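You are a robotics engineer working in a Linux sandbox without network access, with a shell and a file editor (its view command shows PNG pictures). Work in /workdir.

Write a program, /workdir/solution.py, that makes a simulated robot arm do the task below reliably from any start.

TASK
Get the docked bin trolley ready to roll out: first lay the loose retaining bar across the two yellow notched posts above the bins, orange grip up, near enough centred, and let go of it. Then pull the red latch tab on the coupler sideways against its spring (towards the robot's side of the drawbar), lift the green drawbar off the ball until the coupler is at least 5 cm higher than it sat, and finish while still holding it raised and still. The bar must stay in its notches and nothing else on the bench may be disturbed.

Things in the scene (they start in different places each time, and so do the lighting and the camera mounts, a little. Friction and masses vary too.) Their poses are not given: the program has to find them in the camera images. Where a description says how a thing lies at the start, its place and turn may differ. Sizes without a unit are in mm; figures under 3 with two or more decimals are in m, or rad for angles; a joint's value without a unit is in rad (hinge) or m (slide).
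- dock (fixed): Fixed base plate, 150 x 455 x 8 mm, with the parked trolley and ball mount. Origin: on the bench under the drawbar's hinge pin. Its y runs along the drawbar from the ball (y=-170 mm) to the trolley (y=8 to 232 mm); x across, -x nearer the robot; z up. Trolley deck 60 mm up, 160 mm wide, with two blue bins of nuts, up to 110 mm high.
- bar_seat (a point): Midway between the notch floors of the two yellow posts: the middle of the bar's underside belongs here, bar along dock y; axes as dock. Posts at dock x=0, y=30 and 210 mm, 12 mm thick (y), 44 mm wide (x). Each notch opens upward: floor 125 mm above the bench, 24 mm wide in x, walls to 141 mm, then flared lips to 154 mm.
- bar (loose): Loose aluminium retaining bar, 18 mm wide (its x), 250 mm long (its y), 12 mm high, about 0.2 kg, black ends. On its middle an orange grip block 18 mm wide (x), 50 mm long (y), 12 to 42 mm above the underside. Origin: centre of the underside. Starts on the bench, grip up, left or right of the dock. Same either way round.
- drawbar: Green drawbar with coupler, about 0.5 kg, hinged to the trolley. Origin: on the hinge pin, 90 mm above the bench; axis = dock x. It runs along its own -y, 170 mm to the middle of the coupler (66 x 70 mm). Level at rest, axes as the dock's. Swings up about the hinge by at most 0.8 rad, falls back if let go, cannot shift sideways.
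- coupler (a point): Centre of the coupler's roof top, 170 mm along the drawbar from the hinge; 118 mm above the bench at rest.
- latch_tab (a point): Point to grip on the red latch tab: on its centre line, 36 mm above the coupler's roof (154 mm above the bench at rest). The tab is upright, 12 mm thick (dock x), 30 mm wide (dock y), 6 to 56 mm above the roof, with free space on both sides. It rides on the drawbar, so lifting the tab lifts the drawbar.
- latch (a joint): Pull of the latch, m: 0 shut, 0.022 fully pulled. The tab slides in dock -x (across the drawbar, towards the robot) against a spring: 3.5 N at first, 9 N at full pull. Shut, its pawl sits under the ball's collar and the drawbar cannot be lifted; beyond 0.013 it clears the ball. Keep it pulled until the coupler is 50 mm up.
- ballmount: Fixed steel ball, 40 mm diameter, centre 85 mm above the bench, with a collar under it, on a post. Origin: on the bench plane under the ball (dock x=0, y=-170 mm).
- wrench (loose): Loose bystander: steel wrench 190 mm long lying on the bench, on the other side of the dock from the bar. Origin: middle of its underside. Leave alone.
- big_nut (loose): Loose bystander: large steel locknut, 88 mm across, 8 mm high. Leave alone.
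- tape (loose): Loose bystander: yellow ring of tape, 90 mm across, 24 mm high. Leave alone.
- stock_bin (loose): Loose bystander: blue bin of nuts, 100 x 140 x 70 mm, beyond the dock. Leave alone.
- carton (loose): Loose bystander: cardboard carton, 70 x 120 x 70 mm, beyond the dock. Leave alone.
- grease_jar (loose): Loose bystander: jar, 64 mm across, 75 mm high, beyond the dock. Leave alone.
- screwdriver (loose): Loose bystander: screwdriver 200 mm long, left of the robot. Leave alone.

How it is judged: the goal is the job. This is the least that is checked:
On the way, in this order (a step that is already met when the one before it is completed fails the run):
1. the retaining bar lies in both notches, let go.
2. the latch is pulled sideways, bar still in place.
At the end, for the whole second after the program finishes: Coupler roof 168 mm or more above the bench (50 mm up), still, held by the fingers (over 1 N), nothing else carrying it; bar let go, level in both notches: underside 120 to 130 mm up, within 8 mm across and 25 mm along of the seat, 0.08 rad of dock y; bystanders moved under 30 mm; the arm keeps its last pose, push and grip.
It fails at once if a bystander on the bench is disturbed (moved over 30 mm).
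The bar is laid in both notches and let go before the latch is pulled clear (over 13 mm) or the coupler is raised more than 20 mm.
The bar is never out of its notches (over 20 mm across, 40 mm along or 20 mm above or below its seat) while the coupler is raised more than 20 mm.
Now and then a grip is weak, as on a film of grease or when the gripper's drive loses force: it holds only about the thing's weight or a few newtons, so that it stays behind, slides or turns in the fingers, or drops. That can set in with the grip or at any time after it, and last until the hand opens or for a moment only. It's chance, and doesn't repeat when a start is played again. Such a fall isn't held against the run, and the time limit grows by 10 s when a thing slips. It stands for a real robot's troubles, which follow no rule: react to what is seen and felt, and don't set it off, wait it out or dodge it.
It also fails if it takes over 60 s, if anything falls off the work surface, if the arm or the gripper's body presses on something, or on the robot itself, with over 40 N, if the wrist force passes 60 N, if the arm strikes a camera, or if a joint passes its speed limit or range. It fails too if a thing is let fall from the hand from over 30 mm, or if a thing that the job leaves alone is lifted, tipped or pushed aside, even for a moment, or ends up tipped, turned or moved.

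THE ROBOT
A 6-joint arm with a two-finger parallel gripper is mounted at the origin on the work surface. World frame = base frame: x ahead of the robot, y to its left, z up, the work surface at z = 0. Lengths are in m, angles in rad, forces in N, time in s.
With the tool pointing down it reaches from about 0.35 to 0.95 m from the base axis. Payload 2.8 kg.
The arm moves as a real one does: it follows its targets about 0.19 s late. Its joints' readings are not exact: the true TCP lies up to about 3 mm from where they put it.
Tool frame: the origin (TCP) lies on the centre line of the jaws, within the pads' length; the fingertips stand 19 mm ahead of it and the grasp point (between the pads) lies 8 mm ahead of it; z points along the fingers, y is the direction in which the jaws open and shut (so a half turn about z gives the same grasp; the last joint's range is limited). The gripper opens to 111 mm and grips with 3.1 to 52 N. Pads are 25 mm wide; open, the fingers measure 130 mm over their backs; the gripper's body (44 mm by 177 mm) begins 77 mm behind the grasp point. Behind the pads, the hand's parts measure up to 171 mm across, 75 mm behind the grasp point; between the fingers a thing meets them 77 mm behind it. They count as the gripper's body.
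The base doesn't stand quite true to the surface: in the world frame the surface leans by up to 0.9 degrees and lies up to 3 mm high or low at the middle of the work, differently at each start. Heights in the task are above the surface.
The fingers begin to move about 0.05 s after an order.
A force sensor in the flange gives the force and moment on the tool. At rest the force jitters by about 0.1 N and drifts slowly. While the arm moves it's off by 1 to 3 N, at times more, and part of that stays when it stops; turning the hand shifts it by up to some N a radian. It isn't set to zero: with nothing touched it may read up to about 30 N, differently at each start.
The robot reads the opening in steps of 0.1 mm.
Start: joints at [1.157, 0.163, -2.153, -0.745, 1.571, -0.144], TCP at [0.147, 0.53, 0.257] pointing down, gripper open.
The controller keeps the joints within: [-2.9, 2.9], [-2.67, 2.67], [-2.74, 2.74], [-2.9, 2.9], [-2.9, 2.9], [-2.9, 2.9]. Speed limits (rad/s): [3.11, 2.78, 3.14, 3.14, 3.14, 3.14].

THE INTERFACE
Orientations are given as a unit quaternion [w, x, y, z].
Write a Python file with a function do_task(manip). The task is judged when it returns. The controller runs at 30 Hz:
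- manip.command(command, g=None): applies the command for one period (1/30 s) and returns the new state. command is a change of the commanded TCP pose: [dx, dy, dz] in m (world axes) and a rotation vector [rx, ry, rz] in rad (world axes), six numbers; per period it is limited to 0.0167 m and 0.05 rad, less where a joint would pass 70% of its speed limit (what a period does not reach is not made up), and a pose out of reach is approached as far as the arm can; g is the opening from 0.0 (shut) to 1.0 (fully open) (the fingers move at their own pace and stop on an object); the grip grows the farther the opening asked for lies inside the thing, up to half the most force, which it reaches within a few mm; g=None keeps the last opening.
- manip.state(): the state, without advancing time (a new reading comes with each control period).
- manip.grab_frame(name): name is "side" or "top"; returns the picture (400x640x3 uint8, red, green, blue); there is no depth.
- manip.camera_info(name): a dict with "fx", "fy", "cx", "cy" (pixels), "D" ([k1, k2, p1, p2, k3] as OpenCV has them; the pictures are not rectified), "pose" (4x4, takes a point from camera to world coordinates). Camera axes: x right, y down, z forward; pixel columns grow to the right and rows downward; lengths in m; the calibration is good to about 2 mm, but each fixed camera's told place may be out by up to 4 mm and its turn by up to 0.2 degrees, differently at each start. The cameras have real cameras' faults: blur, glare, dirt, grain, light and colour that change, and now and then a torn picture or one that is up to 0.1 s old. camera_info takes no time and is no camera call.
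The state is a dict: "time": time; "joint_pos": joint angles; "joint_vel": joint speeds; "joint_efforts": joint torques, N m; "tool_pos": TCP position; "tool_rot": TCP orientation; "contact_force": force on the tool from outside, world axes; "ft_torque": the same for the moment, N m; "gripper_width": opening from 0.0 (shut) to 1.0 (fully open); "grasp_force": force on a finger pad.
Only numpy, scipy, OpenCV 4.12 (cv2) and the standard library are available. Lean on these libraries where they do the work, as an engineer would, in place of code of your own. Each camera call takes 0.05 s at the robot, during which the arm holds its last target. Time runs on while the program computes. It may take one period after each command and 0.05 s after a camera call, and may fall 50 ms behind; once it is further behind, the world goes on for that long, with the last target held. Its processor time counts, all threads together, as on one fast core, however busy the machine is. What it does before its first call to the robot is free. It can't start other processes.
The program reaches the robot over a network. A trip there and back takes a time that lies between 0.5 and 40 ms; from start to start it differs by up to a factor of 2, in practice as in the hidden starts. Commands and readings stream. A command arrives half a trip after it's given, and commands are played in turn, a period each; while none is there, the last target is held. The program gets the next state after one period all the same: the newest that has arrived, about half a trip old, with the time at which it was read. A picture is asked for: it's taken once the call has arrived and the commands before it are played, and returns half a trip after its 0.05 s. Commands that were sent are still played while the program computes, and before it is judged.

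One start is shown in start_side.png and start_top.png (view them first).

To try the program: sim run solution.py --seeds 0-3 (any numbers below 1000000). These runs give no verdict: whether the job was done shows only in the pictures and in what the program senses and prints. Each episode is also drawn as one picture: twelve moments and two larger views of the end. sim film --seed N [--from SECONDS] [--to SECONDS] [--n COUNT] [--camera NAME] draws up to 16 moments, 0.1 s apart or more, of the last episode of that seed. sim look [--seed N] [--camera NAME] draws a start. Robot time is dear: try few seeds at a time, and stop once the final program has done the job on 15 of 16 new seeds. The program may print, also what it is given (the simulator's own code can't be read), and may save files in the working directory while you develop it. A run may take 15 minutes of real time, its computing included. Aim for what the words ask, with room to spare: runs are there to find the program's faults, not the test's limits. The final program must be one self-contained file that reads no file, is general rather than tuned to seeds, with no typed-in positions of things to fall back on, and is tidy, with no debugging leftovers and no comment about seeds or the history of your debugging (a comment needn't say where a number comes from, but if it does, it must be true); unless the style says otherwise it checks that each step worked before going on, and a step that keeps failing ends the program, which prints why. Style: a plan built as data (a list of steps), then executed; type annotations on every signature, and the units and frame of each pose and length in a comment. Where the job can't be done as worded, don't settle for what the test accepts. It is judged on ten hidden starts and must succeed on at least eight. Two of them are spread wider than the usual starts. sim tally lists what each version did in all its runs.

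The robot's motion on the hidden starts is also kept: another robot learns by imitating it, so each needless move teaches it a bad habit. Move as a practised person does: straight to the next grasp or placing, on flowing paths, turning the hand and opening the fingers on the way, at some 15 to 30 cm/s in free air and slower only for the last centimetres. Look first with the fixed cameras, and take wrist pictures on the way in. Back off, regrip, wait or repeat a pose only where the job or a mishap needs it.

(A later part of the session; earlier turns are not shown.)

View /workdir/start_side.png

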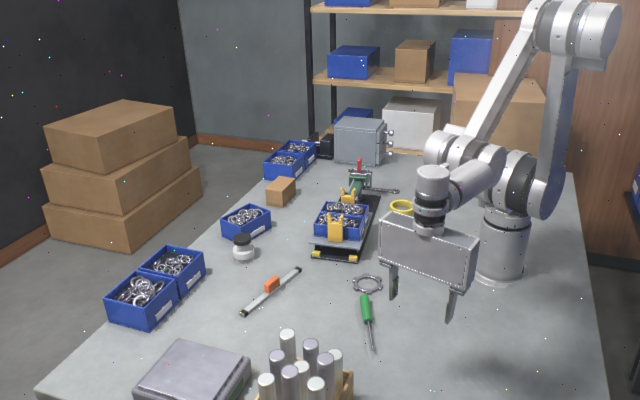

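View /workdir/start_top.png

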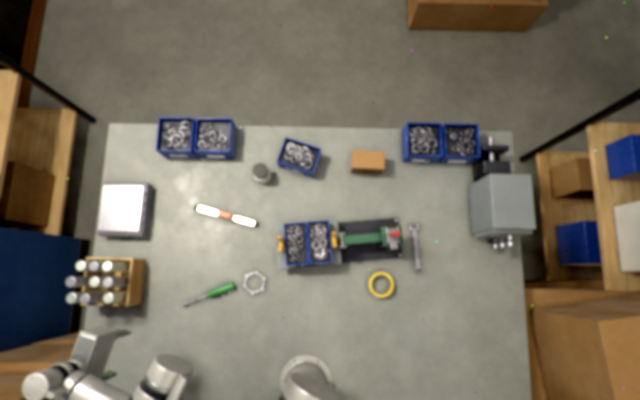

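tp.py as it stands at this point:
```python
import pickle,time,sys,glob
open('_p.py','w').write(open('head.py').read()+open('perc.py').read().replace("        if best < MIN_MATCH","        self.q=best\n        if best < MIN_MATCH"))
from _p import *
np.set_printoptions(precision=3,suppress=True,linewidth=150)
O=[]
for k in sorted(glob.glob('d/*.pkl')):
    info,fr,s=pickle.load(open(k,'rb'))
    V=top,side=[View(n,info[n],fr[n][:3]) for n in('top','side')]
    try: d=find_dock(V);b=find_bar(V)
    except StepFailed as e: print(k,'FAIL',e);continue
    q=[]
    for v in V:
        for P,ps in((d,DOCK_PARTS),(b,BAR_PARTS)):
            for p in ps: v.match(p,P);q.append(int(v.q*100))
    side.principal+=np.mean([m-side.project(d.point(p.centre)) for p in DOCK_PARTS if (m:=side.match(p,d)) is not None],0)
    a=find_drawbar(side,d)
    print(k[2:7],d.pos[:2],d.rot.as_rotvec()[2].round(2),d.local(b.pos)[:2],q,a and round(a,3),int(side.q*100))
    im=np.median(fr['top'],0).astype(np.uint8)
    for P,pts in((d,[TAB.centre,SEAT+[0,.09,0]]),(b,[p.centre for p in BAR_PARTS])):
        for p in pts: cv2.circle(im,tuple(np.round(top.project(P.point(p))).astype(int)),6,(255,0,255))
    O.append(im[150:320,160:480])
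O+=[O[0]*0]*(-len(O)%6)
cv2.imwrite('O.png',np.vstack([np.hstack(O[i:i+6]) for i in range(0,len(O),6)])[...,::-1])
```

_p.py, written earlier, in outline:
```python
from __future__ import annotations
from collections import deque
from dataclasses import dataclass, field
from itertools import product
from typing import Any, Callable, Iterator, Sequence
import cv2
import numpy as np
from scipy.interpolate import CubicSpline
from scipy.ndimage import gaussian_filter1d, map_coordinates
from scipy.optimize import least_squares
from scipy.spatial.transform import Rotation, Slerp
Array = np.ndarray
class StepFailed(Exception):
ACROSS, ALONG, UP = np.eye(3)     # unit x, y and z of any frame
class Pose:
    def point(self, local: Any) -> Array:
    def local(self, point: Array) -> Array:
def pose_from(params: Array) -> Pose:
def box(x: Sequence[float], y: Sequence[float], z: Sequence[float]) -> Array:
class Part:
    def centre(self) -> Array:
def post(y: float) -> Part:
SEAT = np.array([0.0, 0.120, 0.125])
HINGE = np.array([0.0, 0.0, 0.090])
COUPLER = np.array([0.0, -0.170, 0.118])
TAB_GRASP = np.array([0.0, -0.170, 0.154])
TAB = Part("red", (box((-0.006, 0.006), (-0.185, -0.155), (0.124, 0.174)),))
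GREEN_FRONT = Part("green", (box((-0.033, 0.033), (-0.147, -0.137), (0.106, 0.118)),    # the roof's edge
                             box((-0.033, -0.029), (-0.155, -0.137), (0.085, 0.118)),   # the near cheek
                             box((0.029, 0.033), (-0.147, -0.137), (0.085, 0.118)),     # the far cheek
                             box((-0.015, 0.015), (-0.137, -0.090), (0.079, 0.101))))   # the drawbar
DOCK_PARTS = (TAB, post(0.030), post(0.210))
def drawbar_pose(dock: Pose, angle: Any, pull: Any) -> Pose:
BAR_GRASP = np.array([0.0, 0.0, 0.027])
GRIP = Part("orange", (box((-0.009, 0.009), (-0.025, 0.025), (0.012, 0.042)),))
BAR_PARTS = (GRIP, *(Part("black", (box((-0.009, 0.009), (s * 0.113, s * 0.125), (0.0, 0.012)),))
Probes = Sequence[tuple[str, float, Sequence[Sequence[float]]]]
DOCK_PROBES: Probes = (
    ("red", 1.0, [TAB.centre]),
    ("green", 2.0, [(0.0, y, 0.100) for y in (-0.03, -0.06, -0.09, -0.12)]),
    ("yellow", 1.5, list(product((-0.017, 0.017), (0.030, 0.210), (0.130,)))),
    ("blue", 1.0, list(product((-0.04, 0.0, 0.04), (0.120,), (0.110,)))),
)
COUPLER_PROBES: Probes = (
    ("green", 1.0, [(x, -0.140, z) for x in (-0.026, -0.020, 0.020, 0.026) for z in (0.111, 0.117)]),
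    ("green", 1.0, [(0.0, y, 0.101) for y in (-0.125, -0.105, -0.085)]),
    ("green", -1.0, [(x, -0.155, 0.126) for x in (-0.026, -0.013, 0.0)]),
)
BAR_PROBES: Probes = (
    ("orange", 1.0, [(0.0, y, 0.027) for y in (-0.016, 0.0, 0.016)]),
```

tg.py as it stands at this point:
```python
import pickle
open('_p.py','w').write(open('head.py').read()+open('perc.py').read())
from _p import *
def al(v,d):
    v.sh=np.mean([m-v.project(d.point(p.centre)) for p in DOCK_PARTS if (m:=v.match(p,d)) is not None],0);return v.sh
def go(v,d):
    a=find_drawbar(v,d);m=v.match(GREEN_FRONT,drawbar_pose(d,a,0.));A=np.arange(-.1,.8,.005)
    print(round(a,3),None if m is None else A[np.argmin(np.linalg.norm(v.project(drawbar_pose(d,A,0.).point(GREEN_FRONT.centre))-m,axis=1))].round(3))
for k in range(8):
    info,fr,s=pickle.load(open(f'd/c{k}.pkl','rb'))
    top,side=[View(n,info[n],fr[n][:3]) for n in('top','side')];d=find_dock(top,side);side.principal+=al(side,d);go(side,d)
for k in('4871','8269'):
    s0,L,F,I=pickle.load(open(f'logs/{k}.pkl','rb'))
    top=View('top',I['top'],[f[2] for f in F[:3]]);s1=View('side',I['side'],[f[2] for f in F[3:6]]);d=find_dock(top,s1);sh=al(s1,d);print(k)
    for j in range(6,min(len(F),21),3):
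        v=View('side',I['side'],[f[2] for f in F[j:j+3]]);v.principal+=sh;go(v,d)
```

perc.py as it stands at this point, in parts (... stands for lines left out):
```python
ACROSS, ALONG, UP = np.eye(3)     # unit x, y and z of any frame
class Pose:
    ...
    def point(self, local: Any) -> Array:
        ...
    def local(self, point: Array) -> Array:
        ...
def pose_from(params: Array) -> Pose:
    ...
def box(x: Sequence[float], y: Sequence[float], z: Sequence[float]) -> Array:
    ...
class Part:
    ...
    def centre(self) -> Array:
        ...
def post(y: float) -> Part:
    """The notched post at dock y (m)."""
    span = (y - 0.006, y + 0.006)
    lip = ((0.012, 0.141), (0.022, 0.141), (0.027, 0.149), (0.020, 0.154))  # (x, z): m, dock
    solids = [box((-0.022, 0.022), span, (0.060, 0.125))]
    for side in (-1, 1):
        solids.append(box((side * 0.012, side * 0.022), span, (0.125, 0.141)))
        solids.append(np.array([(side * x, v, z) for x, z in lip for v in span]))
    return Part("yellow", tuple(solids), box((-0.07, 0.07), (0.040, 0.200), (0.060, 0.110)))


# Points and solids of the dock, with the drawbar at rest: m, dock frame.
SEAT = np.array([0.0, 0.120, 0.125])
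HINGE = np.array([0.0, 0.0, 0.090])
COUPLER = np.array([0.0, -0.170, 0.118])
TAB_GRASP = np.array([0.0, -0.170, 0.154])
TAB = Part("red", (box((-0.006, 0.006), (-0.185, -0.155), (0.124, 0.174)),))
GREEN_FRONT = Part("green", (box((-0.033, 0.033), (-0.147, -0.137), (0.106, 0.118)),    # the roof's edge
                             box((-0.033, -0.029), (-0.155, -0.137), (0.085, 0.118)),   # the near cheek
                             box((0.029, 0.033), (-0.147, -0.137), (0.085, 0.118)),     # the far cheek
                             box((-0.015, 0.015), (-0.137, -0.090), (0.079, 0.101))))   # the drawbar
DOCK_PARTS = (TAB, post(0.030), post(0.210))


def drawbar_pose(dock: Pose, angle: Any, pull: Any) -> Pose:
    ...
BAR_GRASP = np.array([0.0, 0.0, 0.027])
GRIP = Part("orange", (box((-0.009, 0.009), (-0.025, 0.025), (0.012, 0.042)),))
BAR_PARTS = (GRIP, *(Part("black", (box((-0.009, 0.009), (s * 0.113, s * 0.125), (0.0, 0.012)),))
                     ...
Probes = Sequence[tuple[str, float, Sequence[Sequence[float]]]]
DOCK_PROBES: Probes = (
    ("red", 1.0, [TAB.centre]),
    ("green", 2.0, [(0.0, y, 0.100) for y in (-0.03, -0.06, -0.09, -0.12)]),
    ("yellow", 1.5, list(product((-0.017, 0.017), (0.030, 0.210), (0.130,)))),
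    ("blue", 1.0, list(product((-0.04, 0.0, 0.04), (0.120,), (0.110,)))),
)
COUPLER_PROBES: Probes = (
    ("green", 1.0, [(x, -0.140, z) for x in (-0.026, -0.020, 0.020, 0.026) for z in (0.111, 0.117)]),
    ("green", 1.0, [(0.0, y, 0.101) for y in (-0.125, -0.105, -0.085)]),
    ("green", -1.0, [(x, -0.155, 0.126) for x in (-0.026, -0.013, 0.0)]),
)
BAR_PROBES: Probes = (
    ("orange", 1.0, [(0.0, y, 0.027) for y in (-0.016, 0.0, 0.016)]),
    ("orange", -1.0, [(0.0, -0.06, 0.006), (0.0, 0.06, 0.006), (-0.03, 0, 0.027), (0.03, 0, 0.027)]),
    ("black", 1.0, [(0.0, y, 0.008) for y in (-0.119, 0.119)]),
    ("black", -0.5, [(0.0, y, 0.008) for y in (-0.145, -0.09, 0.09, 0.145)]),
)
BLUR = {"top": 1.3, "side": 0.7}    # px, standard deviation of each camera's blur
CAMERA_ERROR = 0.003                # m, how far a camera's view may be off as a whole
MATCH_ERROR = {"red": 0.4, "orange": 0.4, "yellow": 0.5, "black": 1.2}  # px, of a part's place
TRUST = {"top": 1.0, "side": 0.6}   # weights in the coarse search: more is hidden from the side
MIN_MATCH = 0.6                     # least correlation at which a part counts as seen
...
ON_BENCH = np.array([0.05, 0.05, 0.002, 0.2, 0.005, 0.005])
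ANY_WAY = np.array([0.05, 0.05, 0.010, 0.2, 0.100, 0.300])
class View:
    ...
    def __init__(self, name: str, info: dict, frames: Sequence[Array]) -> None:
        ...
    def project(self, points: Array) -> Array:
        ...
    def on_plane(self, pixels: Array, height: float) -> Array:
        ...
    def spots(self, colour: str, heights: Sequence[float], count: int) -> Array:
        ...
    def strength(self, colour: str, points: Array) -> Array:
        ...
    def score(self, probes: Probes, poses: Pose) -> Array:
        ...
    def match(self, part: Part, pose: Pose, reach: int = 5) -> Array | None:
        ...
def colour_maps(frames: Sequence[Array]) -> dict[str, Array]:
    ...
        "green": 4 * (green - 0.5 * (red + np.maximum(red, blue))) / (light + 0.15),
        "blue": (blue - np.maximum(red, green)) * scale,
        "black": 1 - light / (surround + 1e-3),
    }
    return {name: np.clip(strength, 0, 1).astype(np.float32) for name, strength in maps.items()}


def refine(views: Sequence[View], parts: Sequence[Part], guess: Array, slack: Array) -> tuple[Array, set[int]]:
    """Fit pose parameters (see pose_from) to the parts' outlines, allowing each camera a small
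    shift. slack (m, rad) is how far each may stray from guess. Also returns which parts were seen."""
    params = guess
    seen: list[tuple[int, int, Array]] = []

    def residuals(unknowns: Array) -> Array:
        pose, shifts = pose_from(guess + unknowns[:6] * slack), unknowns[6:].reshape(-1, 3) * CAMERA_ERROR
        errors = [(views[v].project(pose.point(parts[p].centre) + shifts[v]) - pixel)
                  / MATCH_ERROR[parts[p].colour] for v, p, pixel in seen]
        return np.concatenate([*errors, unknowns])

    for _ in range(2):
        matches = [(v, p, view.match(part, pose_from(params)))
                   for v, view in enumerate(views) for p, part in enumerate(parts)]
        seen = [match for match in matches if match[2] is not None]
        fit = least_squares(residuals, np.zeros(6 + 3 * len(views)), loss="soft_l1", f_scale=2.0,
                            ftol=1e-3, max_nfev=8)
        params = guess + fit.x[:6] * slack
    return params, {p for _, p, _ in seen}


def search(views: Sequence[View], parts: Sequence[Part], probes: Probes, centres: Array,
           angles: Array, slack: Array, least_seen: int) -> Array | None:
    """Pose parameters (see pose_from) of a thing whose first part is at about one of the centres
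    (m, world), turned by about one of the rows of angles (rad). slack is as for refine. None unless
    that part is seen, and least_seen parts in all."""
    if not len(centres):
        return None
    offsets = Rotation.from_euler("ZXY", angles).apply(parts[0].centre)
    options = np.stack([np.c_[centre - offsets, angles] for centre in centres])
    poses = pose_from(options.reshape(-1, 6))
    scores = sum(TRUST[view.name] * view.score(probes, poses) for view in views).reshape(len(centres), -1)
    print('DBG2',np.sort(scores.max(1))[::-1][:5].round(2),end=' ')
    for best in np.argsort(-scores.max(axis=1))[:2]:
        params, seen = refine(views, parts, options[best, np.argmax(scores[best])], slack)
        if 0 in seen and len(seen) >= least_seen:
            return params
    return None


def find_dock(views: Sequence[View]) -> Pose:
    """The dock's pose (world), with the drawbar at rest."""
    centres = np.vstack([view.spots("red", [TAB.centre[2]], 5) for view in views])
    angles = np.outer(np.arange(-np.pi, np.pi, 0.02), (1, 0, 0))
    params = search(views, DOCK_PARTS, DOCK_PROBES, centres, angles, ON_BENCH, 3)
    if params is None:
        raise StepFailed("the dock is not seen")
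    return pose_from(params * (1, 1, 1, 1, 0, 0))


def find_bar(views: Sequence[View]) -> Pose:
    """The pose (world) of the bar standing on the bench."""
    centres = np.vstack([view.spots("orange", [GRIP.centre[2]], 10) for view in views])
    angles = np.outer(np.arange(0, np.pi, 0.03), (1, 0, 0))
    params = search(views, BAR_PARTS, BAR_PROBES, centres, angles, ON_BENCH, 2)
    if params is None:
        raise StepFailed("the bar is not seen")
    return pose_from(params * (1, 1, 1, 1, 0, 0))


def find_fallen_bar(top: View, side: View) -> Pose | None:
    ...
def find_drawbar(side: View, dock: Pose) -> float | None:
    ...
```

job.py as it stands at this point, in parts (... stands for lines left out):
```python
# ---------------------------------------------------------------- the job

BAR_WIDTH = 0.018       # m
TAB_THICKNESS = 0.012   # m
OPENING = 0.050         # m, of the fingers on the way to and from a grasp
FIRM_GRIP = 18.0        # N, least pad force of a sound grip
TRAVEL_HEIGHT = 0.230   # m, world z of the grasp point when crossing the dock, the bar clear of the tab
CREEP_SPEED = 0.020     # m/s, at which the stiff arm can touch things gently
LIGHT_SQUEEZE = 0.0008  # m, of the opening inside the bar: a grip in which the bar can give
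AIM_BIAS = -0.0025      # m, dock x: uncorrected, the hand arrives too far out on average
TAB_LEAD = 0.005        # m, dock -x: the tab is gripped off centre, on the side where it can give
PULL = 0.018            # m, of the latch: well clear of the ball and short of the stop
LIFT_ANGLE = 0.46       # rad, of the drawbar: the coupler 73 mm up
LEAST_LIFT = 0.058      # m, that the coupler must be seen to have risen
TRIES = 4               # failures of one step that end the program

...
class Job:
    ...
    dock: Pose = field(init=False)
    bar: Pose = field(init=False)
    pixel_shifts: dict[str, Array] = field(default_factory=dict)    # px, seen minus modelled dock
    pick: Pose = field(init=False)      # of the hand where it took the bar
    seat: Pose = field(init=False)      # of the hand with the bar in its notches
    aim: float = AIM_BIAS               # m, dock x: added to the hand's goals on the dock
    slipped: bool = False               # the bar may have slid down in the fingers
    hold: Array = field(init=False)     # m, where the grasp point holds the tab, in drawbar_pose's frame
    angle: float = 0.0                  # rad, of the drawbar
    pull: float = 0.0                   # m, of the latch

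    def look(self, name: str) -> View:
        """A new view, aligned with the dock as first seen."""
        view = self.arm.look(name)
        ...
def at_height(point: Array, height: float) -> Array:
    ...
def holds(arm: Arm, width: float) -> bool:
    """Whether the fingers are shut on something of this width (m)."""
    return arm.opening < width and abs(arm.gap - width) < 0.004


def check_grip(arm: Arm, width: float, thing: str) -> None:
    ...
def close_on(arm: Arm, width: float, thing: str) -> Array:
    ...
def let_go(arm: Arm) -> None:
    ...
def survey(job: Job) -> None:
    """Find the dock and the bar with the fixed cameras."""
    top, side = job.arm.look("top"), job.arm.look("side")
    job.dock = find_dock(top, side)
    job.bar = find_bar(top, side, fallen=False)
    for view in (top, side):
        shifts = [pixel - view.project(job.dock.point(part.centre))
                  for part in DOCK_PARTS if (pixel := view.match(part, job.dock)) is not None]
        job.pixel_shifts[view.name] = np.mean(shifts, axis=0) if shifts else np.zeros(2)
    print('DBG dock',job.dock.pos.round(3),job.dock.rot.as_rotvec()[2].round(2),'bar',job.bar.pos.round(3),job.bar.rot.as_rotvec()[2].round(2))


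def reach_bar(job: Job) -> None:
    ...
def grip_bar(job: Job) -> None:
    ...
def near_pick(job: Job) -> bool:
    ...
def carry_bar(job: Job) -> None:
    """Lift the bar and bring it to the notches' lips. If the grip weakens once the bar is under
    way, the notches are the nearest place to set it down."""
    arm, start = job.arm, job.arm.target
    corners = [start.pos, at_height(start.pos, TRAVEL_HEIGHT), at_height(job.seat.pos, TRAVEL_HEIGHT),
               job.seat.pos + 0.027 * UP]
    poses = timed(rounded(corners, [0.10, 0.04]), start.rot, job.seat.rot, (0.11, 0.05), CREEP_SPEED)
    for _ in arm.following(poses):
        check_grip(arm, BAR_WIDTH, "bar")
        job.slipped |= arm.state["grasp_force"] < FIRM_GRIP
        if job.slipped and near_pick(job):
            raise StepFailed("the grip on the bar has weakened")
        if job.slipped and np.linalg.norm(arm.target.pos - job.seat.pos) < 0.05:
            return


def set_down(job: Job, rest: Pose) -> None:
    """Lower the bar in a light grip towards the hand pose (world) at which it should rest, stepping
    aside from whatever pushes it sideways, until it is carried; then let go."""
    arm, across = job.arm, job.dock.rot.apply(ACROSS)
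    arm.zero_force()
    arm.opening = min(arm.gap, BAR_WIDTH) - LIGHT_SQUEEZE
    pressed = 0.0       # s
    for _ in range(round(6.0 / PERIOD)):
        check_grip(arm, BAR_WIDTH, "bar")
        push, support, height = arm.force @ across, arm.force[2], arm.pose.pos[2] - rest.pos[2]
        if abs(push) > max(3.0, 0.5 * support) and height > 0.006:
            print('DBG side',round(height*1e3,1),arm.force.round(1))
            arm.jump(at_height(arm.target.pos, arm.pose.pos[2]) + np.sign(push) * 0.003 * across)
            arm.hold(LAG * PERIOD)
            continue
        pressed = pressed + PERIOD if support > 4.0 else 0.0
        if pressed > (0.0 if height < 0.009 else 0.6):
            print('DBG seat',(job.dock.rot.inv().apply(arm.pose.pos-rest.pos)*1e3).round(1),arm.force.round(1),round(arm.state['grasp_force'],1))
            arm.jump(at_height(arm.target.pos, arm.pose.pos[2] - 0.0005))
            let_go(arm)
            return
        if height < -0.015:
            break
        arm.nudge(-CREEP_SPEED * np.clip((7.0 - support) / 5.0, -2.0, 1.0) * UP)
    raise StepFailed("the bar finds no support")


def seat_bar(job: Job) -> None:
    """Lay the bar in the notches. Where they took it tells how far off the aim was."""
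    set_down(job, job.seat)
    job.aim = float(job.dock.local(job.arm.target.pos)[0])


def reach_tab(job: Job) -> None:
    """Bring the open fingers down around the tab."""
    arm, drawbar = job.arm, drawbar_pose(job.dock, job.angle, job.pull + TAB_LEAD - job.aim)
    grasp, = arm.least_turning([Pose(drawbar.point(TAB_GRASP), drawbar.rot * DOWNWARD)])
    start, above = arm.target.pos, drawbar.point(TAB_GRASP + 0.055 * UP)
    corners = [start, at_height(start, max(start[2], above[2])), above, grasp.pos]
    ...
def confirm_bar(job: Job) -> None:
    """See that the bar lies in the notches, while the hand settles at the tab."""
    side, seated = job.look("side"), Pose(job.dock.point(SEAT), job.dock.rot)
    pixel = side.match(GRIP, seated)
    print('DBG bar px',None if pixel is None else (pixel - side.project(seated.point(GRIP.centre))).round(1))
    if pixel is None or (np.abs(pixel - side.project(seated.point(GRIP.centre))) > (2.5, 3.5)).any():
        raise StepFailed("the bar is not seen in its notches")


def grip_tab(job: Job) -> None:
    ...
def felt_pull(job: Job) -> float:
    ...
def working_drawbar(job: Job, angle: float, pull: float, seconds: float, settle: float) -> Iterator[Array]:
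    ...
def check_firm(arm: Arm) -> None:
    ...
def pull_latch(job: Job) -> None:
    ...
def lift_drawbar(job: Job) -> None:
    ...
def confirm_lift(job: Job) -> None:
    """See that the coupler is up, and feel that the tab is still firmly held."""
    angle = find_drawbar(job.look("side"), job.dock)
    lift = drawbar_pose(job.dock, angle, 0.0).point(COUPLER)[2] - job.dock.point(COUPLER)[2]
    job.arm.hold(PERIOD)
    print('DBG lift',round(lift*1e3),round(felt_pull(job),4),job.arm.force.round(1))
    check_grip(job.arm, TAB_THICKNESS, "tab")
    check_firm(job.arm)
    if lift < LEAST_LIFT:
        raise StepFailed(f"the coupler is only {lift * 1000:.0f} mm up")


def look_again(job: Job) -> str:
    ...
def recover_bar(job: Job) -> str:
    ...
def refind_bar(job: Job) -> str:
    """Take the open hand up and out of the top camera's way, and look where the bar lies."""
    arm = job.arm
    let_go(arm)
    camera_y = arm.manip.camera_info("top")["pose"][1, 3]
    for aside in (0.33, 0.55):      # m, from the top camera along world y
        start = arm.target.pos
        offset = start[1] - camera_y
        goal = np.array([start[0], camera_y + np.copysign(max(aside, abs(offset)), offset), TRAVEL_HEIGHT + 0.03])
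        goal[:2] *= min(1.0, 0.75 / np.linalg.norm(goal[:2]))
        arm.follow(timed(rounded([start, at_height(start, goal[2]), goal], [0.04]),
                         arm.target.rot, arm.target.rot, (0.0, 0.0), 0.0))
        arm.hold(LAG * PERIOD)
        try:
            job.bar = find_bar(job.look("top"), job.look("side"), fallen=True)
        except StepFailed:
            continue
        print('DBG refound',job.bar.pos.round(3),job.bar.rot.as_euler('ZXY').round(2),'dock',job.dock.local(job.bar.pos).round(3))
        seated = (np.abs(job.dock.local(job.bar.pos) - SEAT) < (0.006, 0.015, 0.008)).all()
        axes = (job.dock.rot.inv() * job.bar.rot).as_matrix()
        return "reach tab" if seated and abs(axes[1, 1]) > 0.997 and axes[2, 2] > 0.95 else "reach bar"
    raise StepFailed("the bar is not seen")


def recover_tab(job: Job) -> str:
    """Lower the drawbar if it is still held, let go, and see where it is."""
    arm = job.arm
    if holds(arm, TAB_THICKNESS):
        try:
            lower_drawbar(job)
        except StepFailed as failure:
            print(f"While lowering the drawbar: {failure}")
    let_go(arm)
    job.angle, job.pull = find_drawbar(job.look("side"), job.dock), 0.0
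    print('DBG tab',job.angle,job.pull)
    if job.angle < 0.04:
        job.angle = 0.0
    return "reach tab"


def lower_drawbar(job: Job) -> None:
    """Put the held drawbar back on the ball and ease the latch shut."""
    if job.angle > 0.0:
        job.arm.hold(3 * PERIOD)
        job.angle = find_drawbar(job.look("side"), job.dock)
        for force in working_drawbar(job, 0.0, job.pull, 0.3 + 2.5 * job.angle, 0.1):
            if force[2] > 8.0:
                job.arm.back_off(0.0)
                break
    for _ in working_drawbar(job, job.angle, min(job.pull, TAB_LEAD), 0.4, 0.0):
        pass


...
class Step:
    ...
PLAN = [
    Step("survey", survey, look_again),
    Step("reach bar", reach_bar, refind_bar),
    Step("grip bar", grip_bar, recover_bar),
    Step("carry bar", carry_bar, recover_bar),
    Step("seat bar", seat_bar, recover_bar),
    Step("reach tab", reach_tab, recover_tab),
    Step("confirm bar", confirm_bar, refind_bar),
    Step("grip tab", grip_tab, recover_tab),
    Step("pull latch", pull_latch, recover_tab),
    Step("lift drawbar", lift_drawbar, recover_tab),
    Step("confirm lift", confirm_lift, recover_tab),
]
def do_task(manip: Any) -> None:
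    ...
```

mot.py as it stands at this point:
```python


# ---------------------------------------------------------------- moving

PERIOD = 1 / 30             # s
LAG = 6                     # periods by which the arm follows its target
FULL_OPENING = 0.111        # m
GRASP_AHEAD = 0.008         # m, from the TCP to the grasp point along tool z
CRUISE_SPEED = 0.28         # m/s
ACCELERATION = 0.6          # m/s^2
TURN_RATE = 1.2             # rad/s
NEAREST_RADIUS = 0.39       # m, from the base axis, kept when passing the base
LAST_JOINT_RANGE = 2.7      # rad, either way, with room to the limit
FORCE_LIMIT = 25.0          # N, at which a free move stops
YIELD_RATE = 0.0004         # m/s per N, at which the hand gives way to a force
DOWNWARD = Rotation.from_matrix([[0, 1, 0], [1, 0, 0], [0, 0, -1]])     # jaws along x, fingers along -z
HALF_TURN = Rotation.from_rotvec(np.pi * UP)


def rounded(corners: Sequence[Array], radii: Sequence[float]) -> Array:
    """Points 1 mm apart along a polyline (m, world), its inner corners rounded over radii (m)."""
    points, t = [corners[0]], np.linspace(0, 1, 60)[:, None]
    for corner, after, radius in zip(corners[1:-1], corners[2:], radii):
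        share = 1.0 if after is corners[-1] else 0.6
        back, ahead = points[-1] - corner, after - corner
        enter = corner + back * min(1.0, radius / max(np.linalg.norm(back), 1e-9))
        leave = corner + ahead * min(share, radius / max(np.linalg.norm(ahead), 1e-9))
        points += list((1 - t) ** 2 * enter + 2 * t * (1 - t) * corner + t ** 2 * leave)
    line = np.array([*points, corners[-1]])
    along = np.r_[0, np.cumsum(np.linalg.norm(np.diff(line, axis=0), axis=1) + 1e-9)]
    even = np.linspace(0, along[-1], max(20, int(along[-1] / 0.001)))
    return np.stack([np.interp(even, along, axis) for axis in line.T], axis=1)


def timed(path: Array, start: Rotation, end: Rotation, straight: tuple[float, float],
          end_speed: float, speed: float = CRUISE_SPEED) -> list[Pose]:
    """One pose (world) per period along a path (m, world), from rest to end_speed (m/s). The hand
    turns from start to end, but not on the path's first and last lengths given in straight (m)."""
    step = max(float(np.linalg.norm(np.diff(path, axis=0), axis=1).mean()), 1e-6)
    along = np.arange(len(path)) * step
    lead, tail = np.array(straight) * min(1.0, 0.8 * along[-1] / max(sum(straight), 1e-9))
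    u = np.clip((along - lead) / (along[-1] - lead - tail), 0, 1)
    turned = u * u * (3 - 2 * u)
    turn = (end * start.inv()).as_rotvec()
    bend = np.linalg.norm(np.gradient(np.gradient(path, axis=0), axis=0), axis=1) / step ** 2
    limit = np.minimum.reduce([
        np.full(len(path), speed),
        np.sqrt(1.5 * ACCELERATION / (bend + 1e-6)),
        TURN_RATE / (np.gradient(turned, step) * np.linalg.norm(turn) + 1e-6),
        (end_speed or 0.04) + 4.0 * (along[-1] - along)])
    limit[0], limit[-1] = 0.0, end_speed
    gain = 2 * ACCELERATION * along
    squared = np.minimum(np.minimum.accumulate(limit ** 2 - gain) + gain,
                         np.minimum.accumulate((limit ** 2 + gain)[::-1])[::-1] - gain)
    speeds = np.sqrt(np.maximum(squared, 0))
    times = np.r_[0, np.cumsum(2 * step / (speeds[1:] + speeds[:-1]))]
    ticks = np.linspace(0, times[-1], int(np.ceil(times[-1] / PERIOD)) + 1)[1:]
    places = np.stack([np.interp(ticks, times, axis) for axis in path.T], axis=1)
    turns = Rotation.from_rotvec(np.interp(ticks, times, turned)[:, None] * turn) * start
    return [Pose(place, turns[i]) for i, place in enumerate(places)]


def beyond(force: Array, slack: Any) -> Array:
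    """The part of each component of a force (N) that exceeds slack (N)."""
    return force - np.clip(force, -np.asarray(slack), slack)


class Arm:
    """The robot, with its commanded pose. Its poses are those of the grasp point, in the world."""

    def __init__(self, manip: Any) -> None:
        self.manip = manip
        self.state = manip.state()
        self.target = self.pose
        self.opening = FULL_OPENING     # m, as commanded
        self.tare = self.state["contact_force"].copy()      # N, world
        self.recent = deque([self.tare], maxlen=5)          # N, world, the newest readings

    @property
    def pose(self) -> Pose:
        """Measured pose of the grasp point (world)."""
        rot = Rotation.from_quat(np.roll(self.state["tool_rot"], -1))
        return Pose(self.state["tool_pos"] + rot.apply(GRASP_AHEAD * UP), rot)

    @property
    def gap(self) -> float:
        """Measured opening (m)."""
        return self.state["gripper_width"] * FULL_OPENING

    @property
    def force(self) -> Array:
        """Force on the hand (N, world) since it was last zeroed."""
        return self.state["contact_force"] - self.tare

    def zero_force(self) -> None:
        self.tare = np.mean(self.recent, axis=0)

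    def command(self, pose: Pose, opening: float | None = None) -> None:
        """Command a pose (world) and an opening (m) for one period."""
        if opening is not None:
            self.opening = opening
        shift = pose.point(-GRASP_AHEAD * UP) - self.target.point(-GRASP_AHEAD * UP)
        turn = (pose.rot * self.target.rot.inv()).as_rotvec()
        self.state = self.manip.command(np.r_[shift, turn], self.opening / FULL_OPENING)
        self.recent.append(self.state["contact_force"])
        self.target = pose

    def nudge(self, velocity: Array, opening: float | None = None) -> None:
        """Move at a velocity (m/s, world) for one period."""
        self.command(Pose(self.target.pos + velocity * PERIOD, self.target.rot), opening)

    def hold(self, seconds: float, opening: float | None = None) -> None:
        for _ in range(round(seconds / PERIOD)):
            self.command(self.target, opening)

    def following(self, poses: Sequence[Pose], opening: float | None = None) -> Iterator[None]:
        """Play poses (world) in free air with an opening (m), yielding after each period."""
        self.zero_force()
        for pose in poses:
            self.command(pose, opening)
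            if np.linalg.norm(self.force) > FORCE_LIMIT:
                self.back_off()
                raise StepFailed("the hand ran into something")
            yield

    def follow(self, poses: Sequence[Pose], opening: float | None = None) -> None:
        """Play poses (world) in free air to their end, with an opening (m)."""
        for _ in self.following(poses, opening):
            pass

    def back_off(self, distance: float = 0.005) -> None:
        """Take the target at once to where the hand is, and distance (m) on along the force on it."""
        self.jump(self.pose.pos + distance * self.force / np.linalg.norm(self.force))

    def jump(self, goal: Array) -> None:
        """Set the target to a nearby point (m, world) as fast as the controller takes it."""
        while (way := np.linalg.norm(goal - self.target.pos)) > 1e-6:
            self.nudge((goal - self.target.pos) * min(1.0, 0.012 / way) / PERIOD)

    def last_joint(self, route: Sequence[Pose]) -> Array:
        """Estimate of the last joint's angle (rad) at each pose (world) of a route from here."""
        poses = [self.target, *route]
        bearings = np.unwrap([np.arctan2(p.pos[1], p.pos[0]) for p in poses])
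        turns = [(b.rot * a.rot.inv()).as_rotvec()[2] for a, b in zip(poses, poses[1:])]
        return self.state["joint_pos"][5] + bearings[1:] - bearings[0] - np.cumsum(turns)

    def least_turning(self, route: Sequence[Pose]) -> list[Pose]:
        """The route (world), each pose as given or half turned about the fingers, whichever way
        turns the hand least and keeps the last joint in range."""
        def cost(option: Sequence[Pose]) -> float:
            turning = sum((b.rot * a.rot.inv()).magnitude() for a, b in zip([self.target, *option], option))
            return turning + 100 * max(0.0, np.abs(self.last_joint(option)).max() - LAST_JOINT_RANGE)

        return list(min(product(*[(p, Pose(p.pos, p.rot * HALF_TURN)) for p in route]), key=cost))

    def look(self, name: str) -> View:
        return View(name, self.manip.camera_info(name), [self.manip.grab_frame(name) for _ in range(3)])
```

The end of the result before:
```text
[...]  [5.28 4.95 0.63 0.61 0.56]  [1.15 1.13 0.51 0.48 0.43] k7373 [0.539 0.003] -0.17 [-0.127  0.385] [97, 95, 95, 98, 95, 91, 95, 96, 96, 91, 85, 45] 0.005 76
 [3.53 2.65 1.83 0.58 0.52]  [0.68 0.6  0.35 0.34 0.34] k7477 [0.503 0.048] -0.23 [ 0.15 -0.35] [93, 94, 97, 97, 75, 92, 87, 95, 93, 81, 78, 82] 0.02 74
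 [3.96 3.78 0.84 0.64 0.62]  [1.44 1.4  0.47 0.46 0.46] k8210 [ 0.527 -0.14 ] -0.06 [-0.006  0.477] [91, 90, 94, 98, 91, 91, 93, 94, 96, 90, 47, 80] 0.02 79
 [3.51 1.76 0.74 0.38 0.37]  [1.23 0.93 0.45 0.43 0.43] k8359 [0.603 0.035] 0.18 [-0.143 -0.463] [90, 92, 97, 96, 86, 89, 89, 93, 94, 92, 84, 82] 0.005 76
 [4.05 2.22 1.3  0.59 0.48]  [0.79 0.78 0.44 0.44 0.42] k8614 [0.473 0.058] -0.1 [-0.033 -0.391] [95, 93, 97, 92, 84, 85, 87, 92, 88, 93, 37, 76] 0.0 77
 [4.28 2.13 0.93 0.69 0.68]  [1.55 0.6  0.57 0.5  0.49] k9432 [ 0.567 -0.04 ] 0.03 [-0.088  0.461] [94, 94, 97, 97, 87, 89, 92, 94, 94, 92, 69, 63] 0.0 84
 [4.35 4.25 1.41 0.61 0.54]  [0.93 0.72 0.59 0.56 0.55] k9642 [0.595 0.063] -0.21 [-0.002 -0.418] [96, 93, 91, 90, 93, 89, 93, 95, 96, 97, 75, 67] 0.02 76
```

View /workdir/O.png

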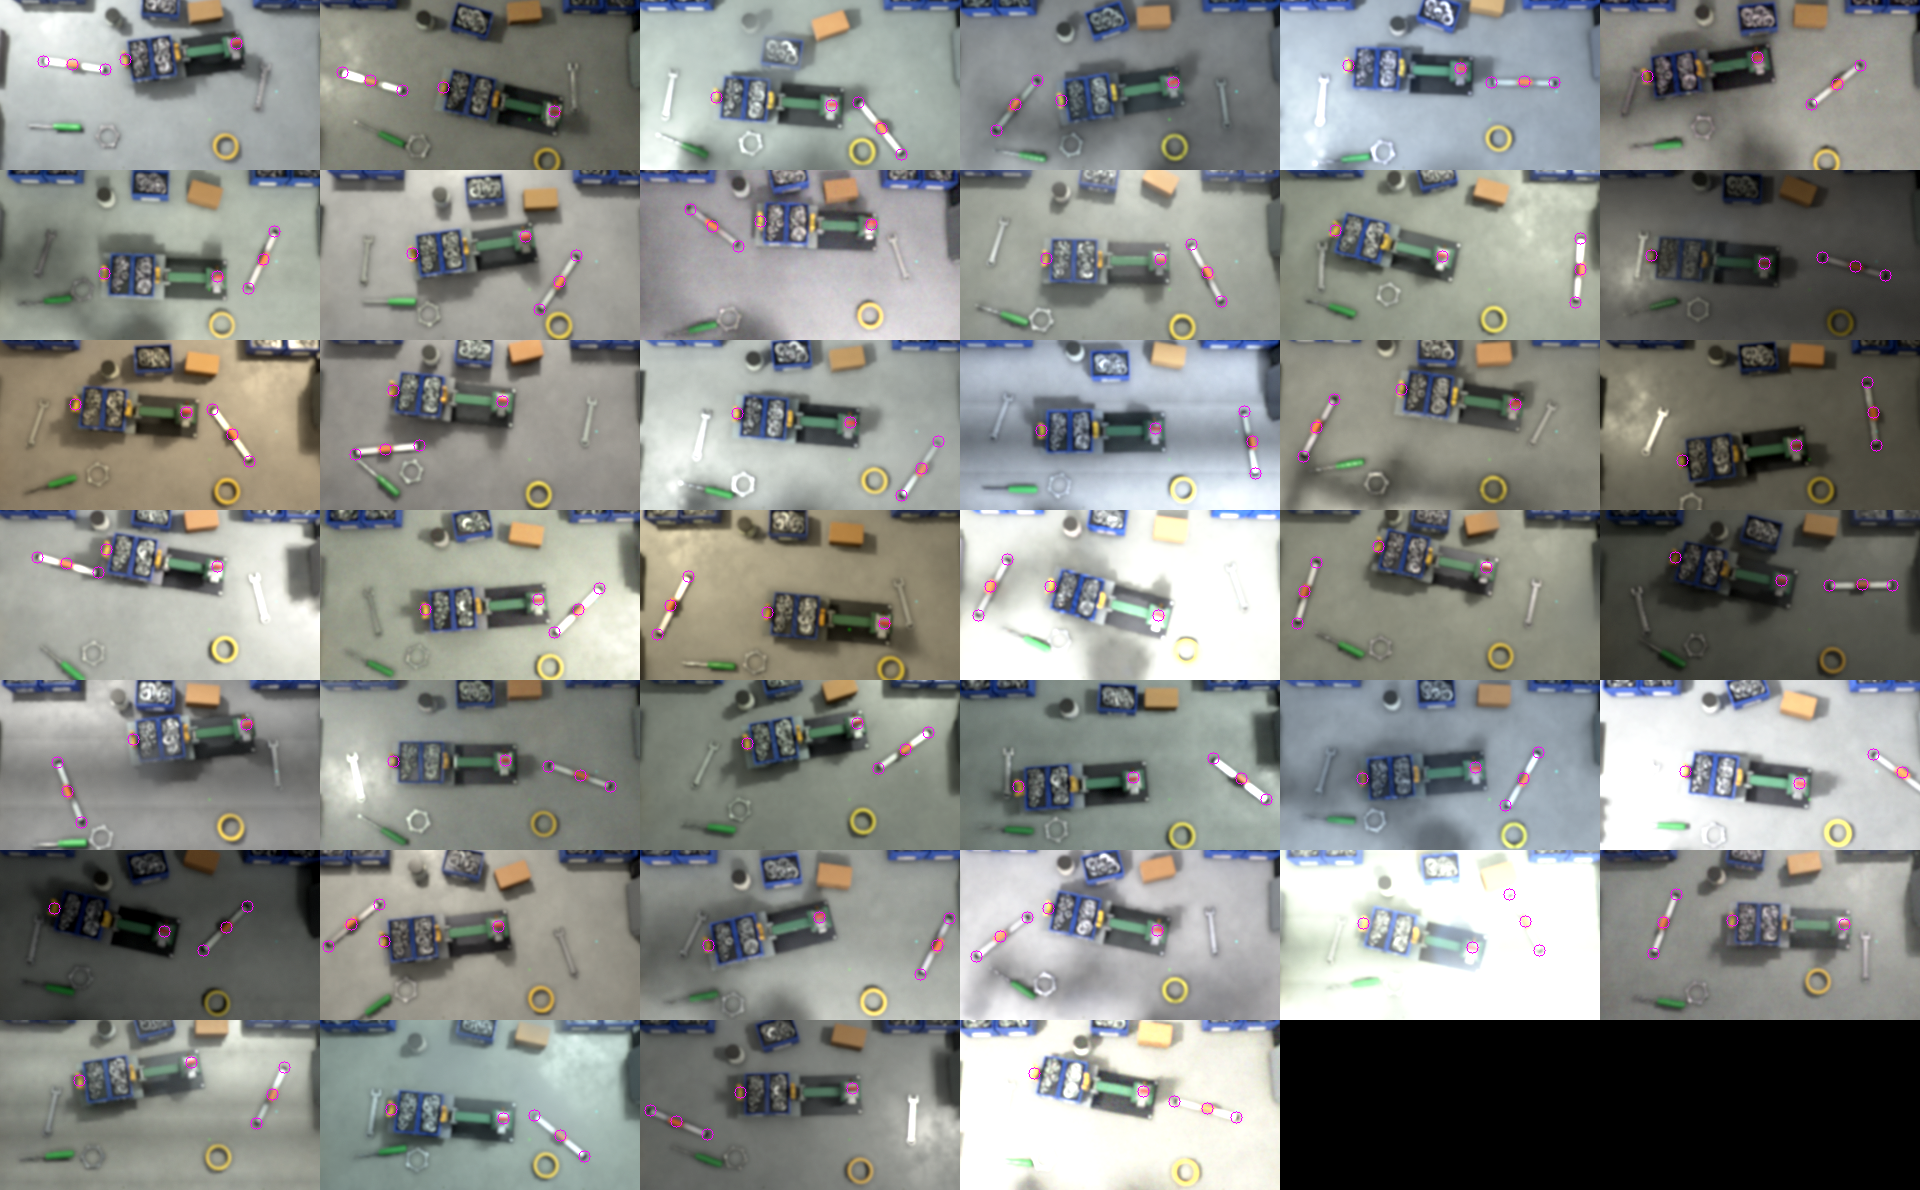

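```bash
cd /workdir; python3 - <<'E'
s=open('perc.py').read()
def rep(a,b,new):
    global s
    i=s.index(a);j=s.index(b,i+1);s=s[:i]+new+s[j:]
s=s.replace("slack: Array) -> tuple[Array, set[int]]:","slack: Array) -> tuple[Array, list[int]]:").replace("return params, {p for _, p, _ in seen}","return params, [p for _, p, _ in seen]")
s=s.replace("Also returns which parts were seen.","Also returns the parts' indices,\n    one for each sighting.")
rep("    print('DBG2'","def find_dock",'''    found, most = None, 2
    for best in np.argsort(-scores.max(axis=1))[:3]:
        params, seen = refine(views, parts, options[best, np.argmax(scores[best])], slack)
        if 0 in seen and len(set(seen)) >= least_seen and len(seen) > most:
            found, most = params, len(seen)
        if most >= 4:
            break
    return found


''')
s=s.replace('''None unless
    that part is seen, and least_seen parts in all."""''','''None unless
    that part is seen, and least_seen different parts in all. Stops at a fit with four sightings."""''')
s=s.replace('''def find_bar(views: Sequence[View]) -> Pose:
    """The pose (world) of the bar standing on the bench."""
    centres = np.vstack([view.spots("orange", [GRIP.centre[2]], 10) for view in views])
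''','''def find_bar(views: Sequence[View], dock: Pose) -> Pose:
    """The pose (world) of the bar standing on the bench beside the dock (world)."""
    centres = np.vstack([view.spots("orange", [GRIP.centre[2]], 12) for view in views])
    centres = centres[(np.abs(dock.local(centres)[:, :2] - (0.0, 0.015)) > (0.085, 0.25)).any(axis=1)]
''')
s=s.replace("(-0.147, -0.137), (0.106, 0.118))","(-0.150, -0.139), (0.106, 0.118))").replace("(-0.155, -0.137), (0.085","(-0.157, -0.139), (0.085").replace("(-0.147, -0.137), (0.085","(-0.150, -0.139), (0.085").replace("(-0.137, -0.090)","(-0.139, -0.090)")
open('perc.py','w').write(s)

s=open('job.py').read()
s=s.replace("""    job.dock = find_dock(top, side)
    job.bar = find_bar(top, side, fallen=False)""","""    job.dock = find_dock((top, side))
    job.bar = find_bar((top, side), job.dock)""")
s=s.replace("CREEP_SPEED = 0.020 ","CREEP_SPEED = 0.016 ").replace("AIM_BIAS = -0.0025","AIM_BIAS = -0.003 ")
rep("LIGHT_SQUEEZE","AIM_BIAS","LIGHT_GRIP = 7.0        # N, pad force at which the bar can give in the fingers\nGRIP_STIFFNESS = 32e3   # N of pad force per m of opening inside the thing\nSENSOR_LEVER = 0.2      # m, from the force sensor to the bar\n")
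s=s.replace("[0.10, 0.04]), start.rot, job.seat.rot, (0.11, 0.05)","[0.08, 0.04]), start.rot, job.seat.rot, (0.13, 0.05)")
rep("def set_down","def seat_bar",'''def set_down(job: Job, rest: Pose) -> None:
    """Lower the bar in a light grip towards the hand pose (world) at which it should rest, stepping
    aside from whatever pushes it sideways, until it is carried; then let go."""
    arm, across, along = job.arm, job.dock.rot.apply(ACROSS), job.dock.rot.apply(ALONG)
    arm.zero_force()
    arm.opening = BAR_WIDTH - LIGHT_GRIP / GRIP_STIFFNESS
    pressed, calm = 0.0, 0.0        # s for which the bar has been carried; s since the last sidestep
    for tick in range(round(6.0 / PERIOD)):
        check_grip(arm, BAR_WIDTH, "bar")
        support, height = arm.force[2], arm.pose.pos[2] - rest.pos[2]
        push = -arm.moment @ along / SENSOR_LEVER       # N, dock x; the moment is the cleaner reading
        pressed, calm = (pressed + PERIOD if support > 3.5 else 0.0), calm + PERIOD
        if pressed > (0.0 if height < 0.007 else 0.8):
            print('DBG seat',(job.dock.rot.inv().apply(arm.pose.pos-rest.pos)*1e3).round(1),arm.force.round(1),round(arm.state['grasp_force'],1))
            arm.opening = OPENING
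            arm.jump(at_height(arm.target.pos, arm.pose.pos[2] - 0.0005))
            let_go(arm)
            return
        if height < -0.015:
            break
        if abs(push) > max(1.3, 0.5 * support) and calm > 0.25:
            print('DBG side',round(height*1e3,1),round(push,1),arm.force.round(1))
            step = np.clip(0.003 + 0.6 * (height - 0.018), 0.003, 0.006)    # m: wider higher up the lip
            level = arm.pose.pos[2] - 0.001 if support > 1.0 else arm.target.pos[2]
            arm.jump(at_height(arm.target.pos, level) + np.sign(push) * step * across)
            calm = 0.0
            continue
        if tick > LAG and support < 1.5:
            arm.opening += 0.2 * (arm.state["grasp_force"] - LIGHT_GRIP) / GRIP_STIFFNESS
        arm.nudge(-CREEP_SPEED * np.clip((7.0 - support) / 5.0, -2.0, 1.0) * UP)
    raise StepFailed("the bar finds no support")


''')
s=s.replace("return arm.opening < width and abs","return arm.opening < width + 0.001 and abs")
s=s.replace('''    angle = find_drawbar(job.look("side"), job.dock)
    lift = drawbar_pose(job.dock, angle, 0.0)''','''    angle = find_drawbar(job.look("side"), job.dock)
    if angle is None:
        print("The coupler is not seen; going by the grip and the arm's position.")
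        angle = job.angle
    lift = drawbar_pose(job.dock, angle, 0.0)''')
s=s.replace('''job.angle, job.pull = find_drawbar(job.look("side"), job.dock), 0.0''','''job.angle, job.pull = find_drawbar(job.look("side"), job.dock) or 0.0, 0.0''').replace("job.angle < 0.04","job.angle < 0.05")
s=s.replace('''        job.angle = find_drawbar(job.look("side"), job.dock)
        for force''','''        seen = find_drawbar(job.look("side"), job.dock)
        job.angle = job.angle if seen is None else min(job.angle, seen)
        for force''')
s=s.replace('''        try:
            job.bar = find_bar(job.look("top"), job.look("side"), fallen=True)
        except StepFailed:
            continue
''','''        bar = find_fallen_bar(job.look("top"), job.look("side"))
        if bar is None:
            continue
        job.bar = bar
''')
s=s.replace('''        seated = (np.abs(job.dock.local(job.bar.pos) - SEAT) < (0.006, 0.015, 0.008)).all()
        axes = (job.dock.rot.inv() * job.bar.rot).as_matrix()
        return "reach tab" if seated and abs(axes[1, 1]) > 0.997 and axes[2, 2] > 0.95 else "reach bar"''','''        centred = (np.abs(job.dock.local(bar.pos) - SEAT) < (0.007, 0.015, 0.008)).all()
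        axes = (job.dock.rot.inv() * bar.rot).as_matrix()
        job.bar_seen_seated = bool(centred and abs(axes[1, 1]) > 0.997 and axes[2, 2] > 0.9)
        return "reach tab" if job.bar_seen_seated else "reach bar"''')
s=s.replace("    hold: Array","    bar_seen_seated: bool = False\n    hold: Array")
s=s.replace('''    side, seated = job.look("side")''','''    if job.bar_seen_seated:
        job.arm.hold(LAG * PERIOD)
        return
    side, seated = job.look("side")''').replace('''        raise StepFailed("the bar is not seen in its notches")
''','''        raise StepFailed("the bar is not seen in its notches")
    job.bar_seen_seated = True
''').replace("> (2.5, 3.5)","> (3.0, 3.5)")
open('job.py','w').write(s)

s=open('mot.py').read()
rep("        self.tare = self.state","    @property\n    def pose",'''        self.tare = self.wrench         # N and N m, world
        self.recent = deque([self.tare], maxlen=5)      # the newest wrenches

''')
rep("    @property\n    def force","    def zero_force",'''    @property
    def wrench(self) -> Array:
        """The sensor's force (N) and moment (N m) as read, world axes."""
        return np.r_[self.state["contact_force"], self.state["ft_torque"]]

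    @property
    def force(self) -> Array:
        """Force on the hand (N, world) since it was last zeroed."""
        return (self.wrench - self.tare)[:3]

    @property
    def moment(self) -> Array:
        """Moment on the hand (N m, world) since it was last zeroed."""
        return (self.wrench - self.tare)[3:]

''')
s=s.replace('self.recent.append(self.state["contact_force"])','self.recent.append(self.wrench)')
open('mot.py','w').write(s)
E
sed -i 's/find_bar(V)/find_bar(V,d)/' tp.py; python3 tp.py | awk '{printf "%s ",$(NF-1)} /FAIL/{print}'; echo
cat > tg.py <<'E'
import pickle,glob
from _p import *
for k in glob.glob('logs/*.pkl'):
    s0,L,F,I=pickle.load(open(k,'rb'))
    if len(F)<12 or not L:continue
    top=View('top',I['top'],[f[2] for f in F[:3]]);s1=View('side',I['side'],[f[2] for f in F[3:6]]);d=find_dock((top,s1))
    v=View('side',I['side'],[f[2] for f in F[-3:]]);v.principal+=np.mean([m-s1.project(d.point(p.centre)) for p in DOCK_PARTS if (m:=s1.match(p,d)) is not None],0)
    print(k,find_drawbar(v,d),v.q)
E
python3 tg.py;cat head.py perc.py mot.py job.py log.py > dev.py; sim run dev.py --seeds 2,3,9,27 | grep -v picture
```

```text
0.015 0.0 0.0 0.0 0.0 0.0 0.01 0.005 0.01 0.015 0.0 0.0 0.0 0.0 0.0 0.02 0.005 0.0 0.0 0.005 0.02 0.0 0.01 0.0 0.005 0.0 0.01 0.01 0.015 0.03 0.0 0.015 0.0 0.0 0.01 0.01 0.0 0.0 0.0 0.005 
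logs/8269.pkl 0.4399999999999998 0.7880425453186035
logs/9639.pkl 0.4499999999999998 0.6916632652282715
logs/5301.pkl 0.42499999999999977 0.698013961315155
logs/6807.pkl 0.4399999999999998 0.7573176622390747
logs/2555.pkl 0.4499999999999998 0.7867162823677063
logs/6506.pkl 0.42499999999999977 0.6979826092720032
logs/3958.pkl 0.4399999999999998 0.7959108948707581
logs/4871.pkl 0.4499999999999998 0.7947949171066284
seed 2: ran (15.38 s, 0.11 s of it while the program computed)
  peaks (forces smoothed over 0.04 s; joint_speed as a share of its limit): {'wrist_N': 30.14, 'joint_speed': 0.22}
  printed:
    log 4720
    DBG dock [ 0.461 -0.115 -0.001] -0.2 bar [0.533 0.369 0.   ] 2.88
    DBG side 18.8 -5.6 [-5.6  0.8  5.9]
    DBG seat [-2.8  0.4 -1.2] [-3.9  0.3 15.1] 7.6
    DBG bar px [-0.6 -0.9]
    DBG pull0 3.3 xerr -7.5
    DBG drawn 0.0162 [ 8.3 -3.9 -0.9]
    DBG lift 73 0.0177 [ 8.1 -0.9 -7.6]
    Done: the bar is in its notches and the drawbar is held raised.
    t 14.0833
seed 3: ran (14.96 s, 0.23 s of it while the program computed)
  peaks (forces smoothed over 0.04 s; joint_speed as a share of its limit): {'wrist_N': 31.41, 'joint_speed': 0.25}
  printed:
    log 2555
    DBG dock [ 0.609 -0.094  0.   ] 0.16 bar [0.57  0.321 0.   ] 3.02
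    DBG seat [0.4 0.3 0.3] [-1.2  0.1  7.1] 4.7
    DBG bar px [-0.8 -0.3]
    DBG pull0 5.3 xerr -1.7
    DBG drawn 0.0161 [ 7.8 -3.2 11.1]
    DBG lift 72 0.0178 [ 8.3  0.6 -1.5]
    Done: the bar is in its notches and the drawbar is held raised.
    t 13.6583
seed 9: ran (17.66 s, 0.11 s of it while the program computed)
  peaks (forces smoothed over 0.04 s; joint_speed as a share of its limit): {'wrist_N': 27.53, 'joint_speed': 0.25}
  printed:
    log 9642
    DBG dock [ 0.595  0.063 -0.002] -0.21 bar [ 0.508 -0.346 -0.002] 2.87
    DBG seat [ 0.4  0.5 -2.3] [-1.5 -0.6  9. ] 6.2
    DBG bar px [-1.3  0.1]
    DBG pull0 1.2 xerr -6.2
    DBG drawn 0.0165 [8.5 1.7 8.4]
    DBG lift 72 0.0184 [ 6.9 -3.4 -2.7]
    Done: the bar is in its notches and the drawbar is held raised.
    t 16.3583
seed 27: ran (14.15 s, 0.21 s of it while the program computed)
  peaks (forces smoothed over 0.04 s; joint_speed as a share of its limit): {'wrist_N': 27.05, 'joint_speed': 0.32}
  printed:
    log 0690
    DBG dock [0.586 0.078 0.   ] -0.09 bar [0.404 0.328 0.   ] 0.16
    DBG seat [0.3 0.5 1.3] [-2.7 -1.3 10.4] 6.7
    DBG bar px [-0.9 -0.2]
    DBG pull0 3.3 xerr -3.9
    DBG drawn 0.0168 [ 8.9 -5.1  6.9]
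    DBG lift 68 0.018 [ 8.4 -6.1  2.4]
    Done: the bar is in its notches and the drawbar is held raised.
    t 12.85
4 run
```

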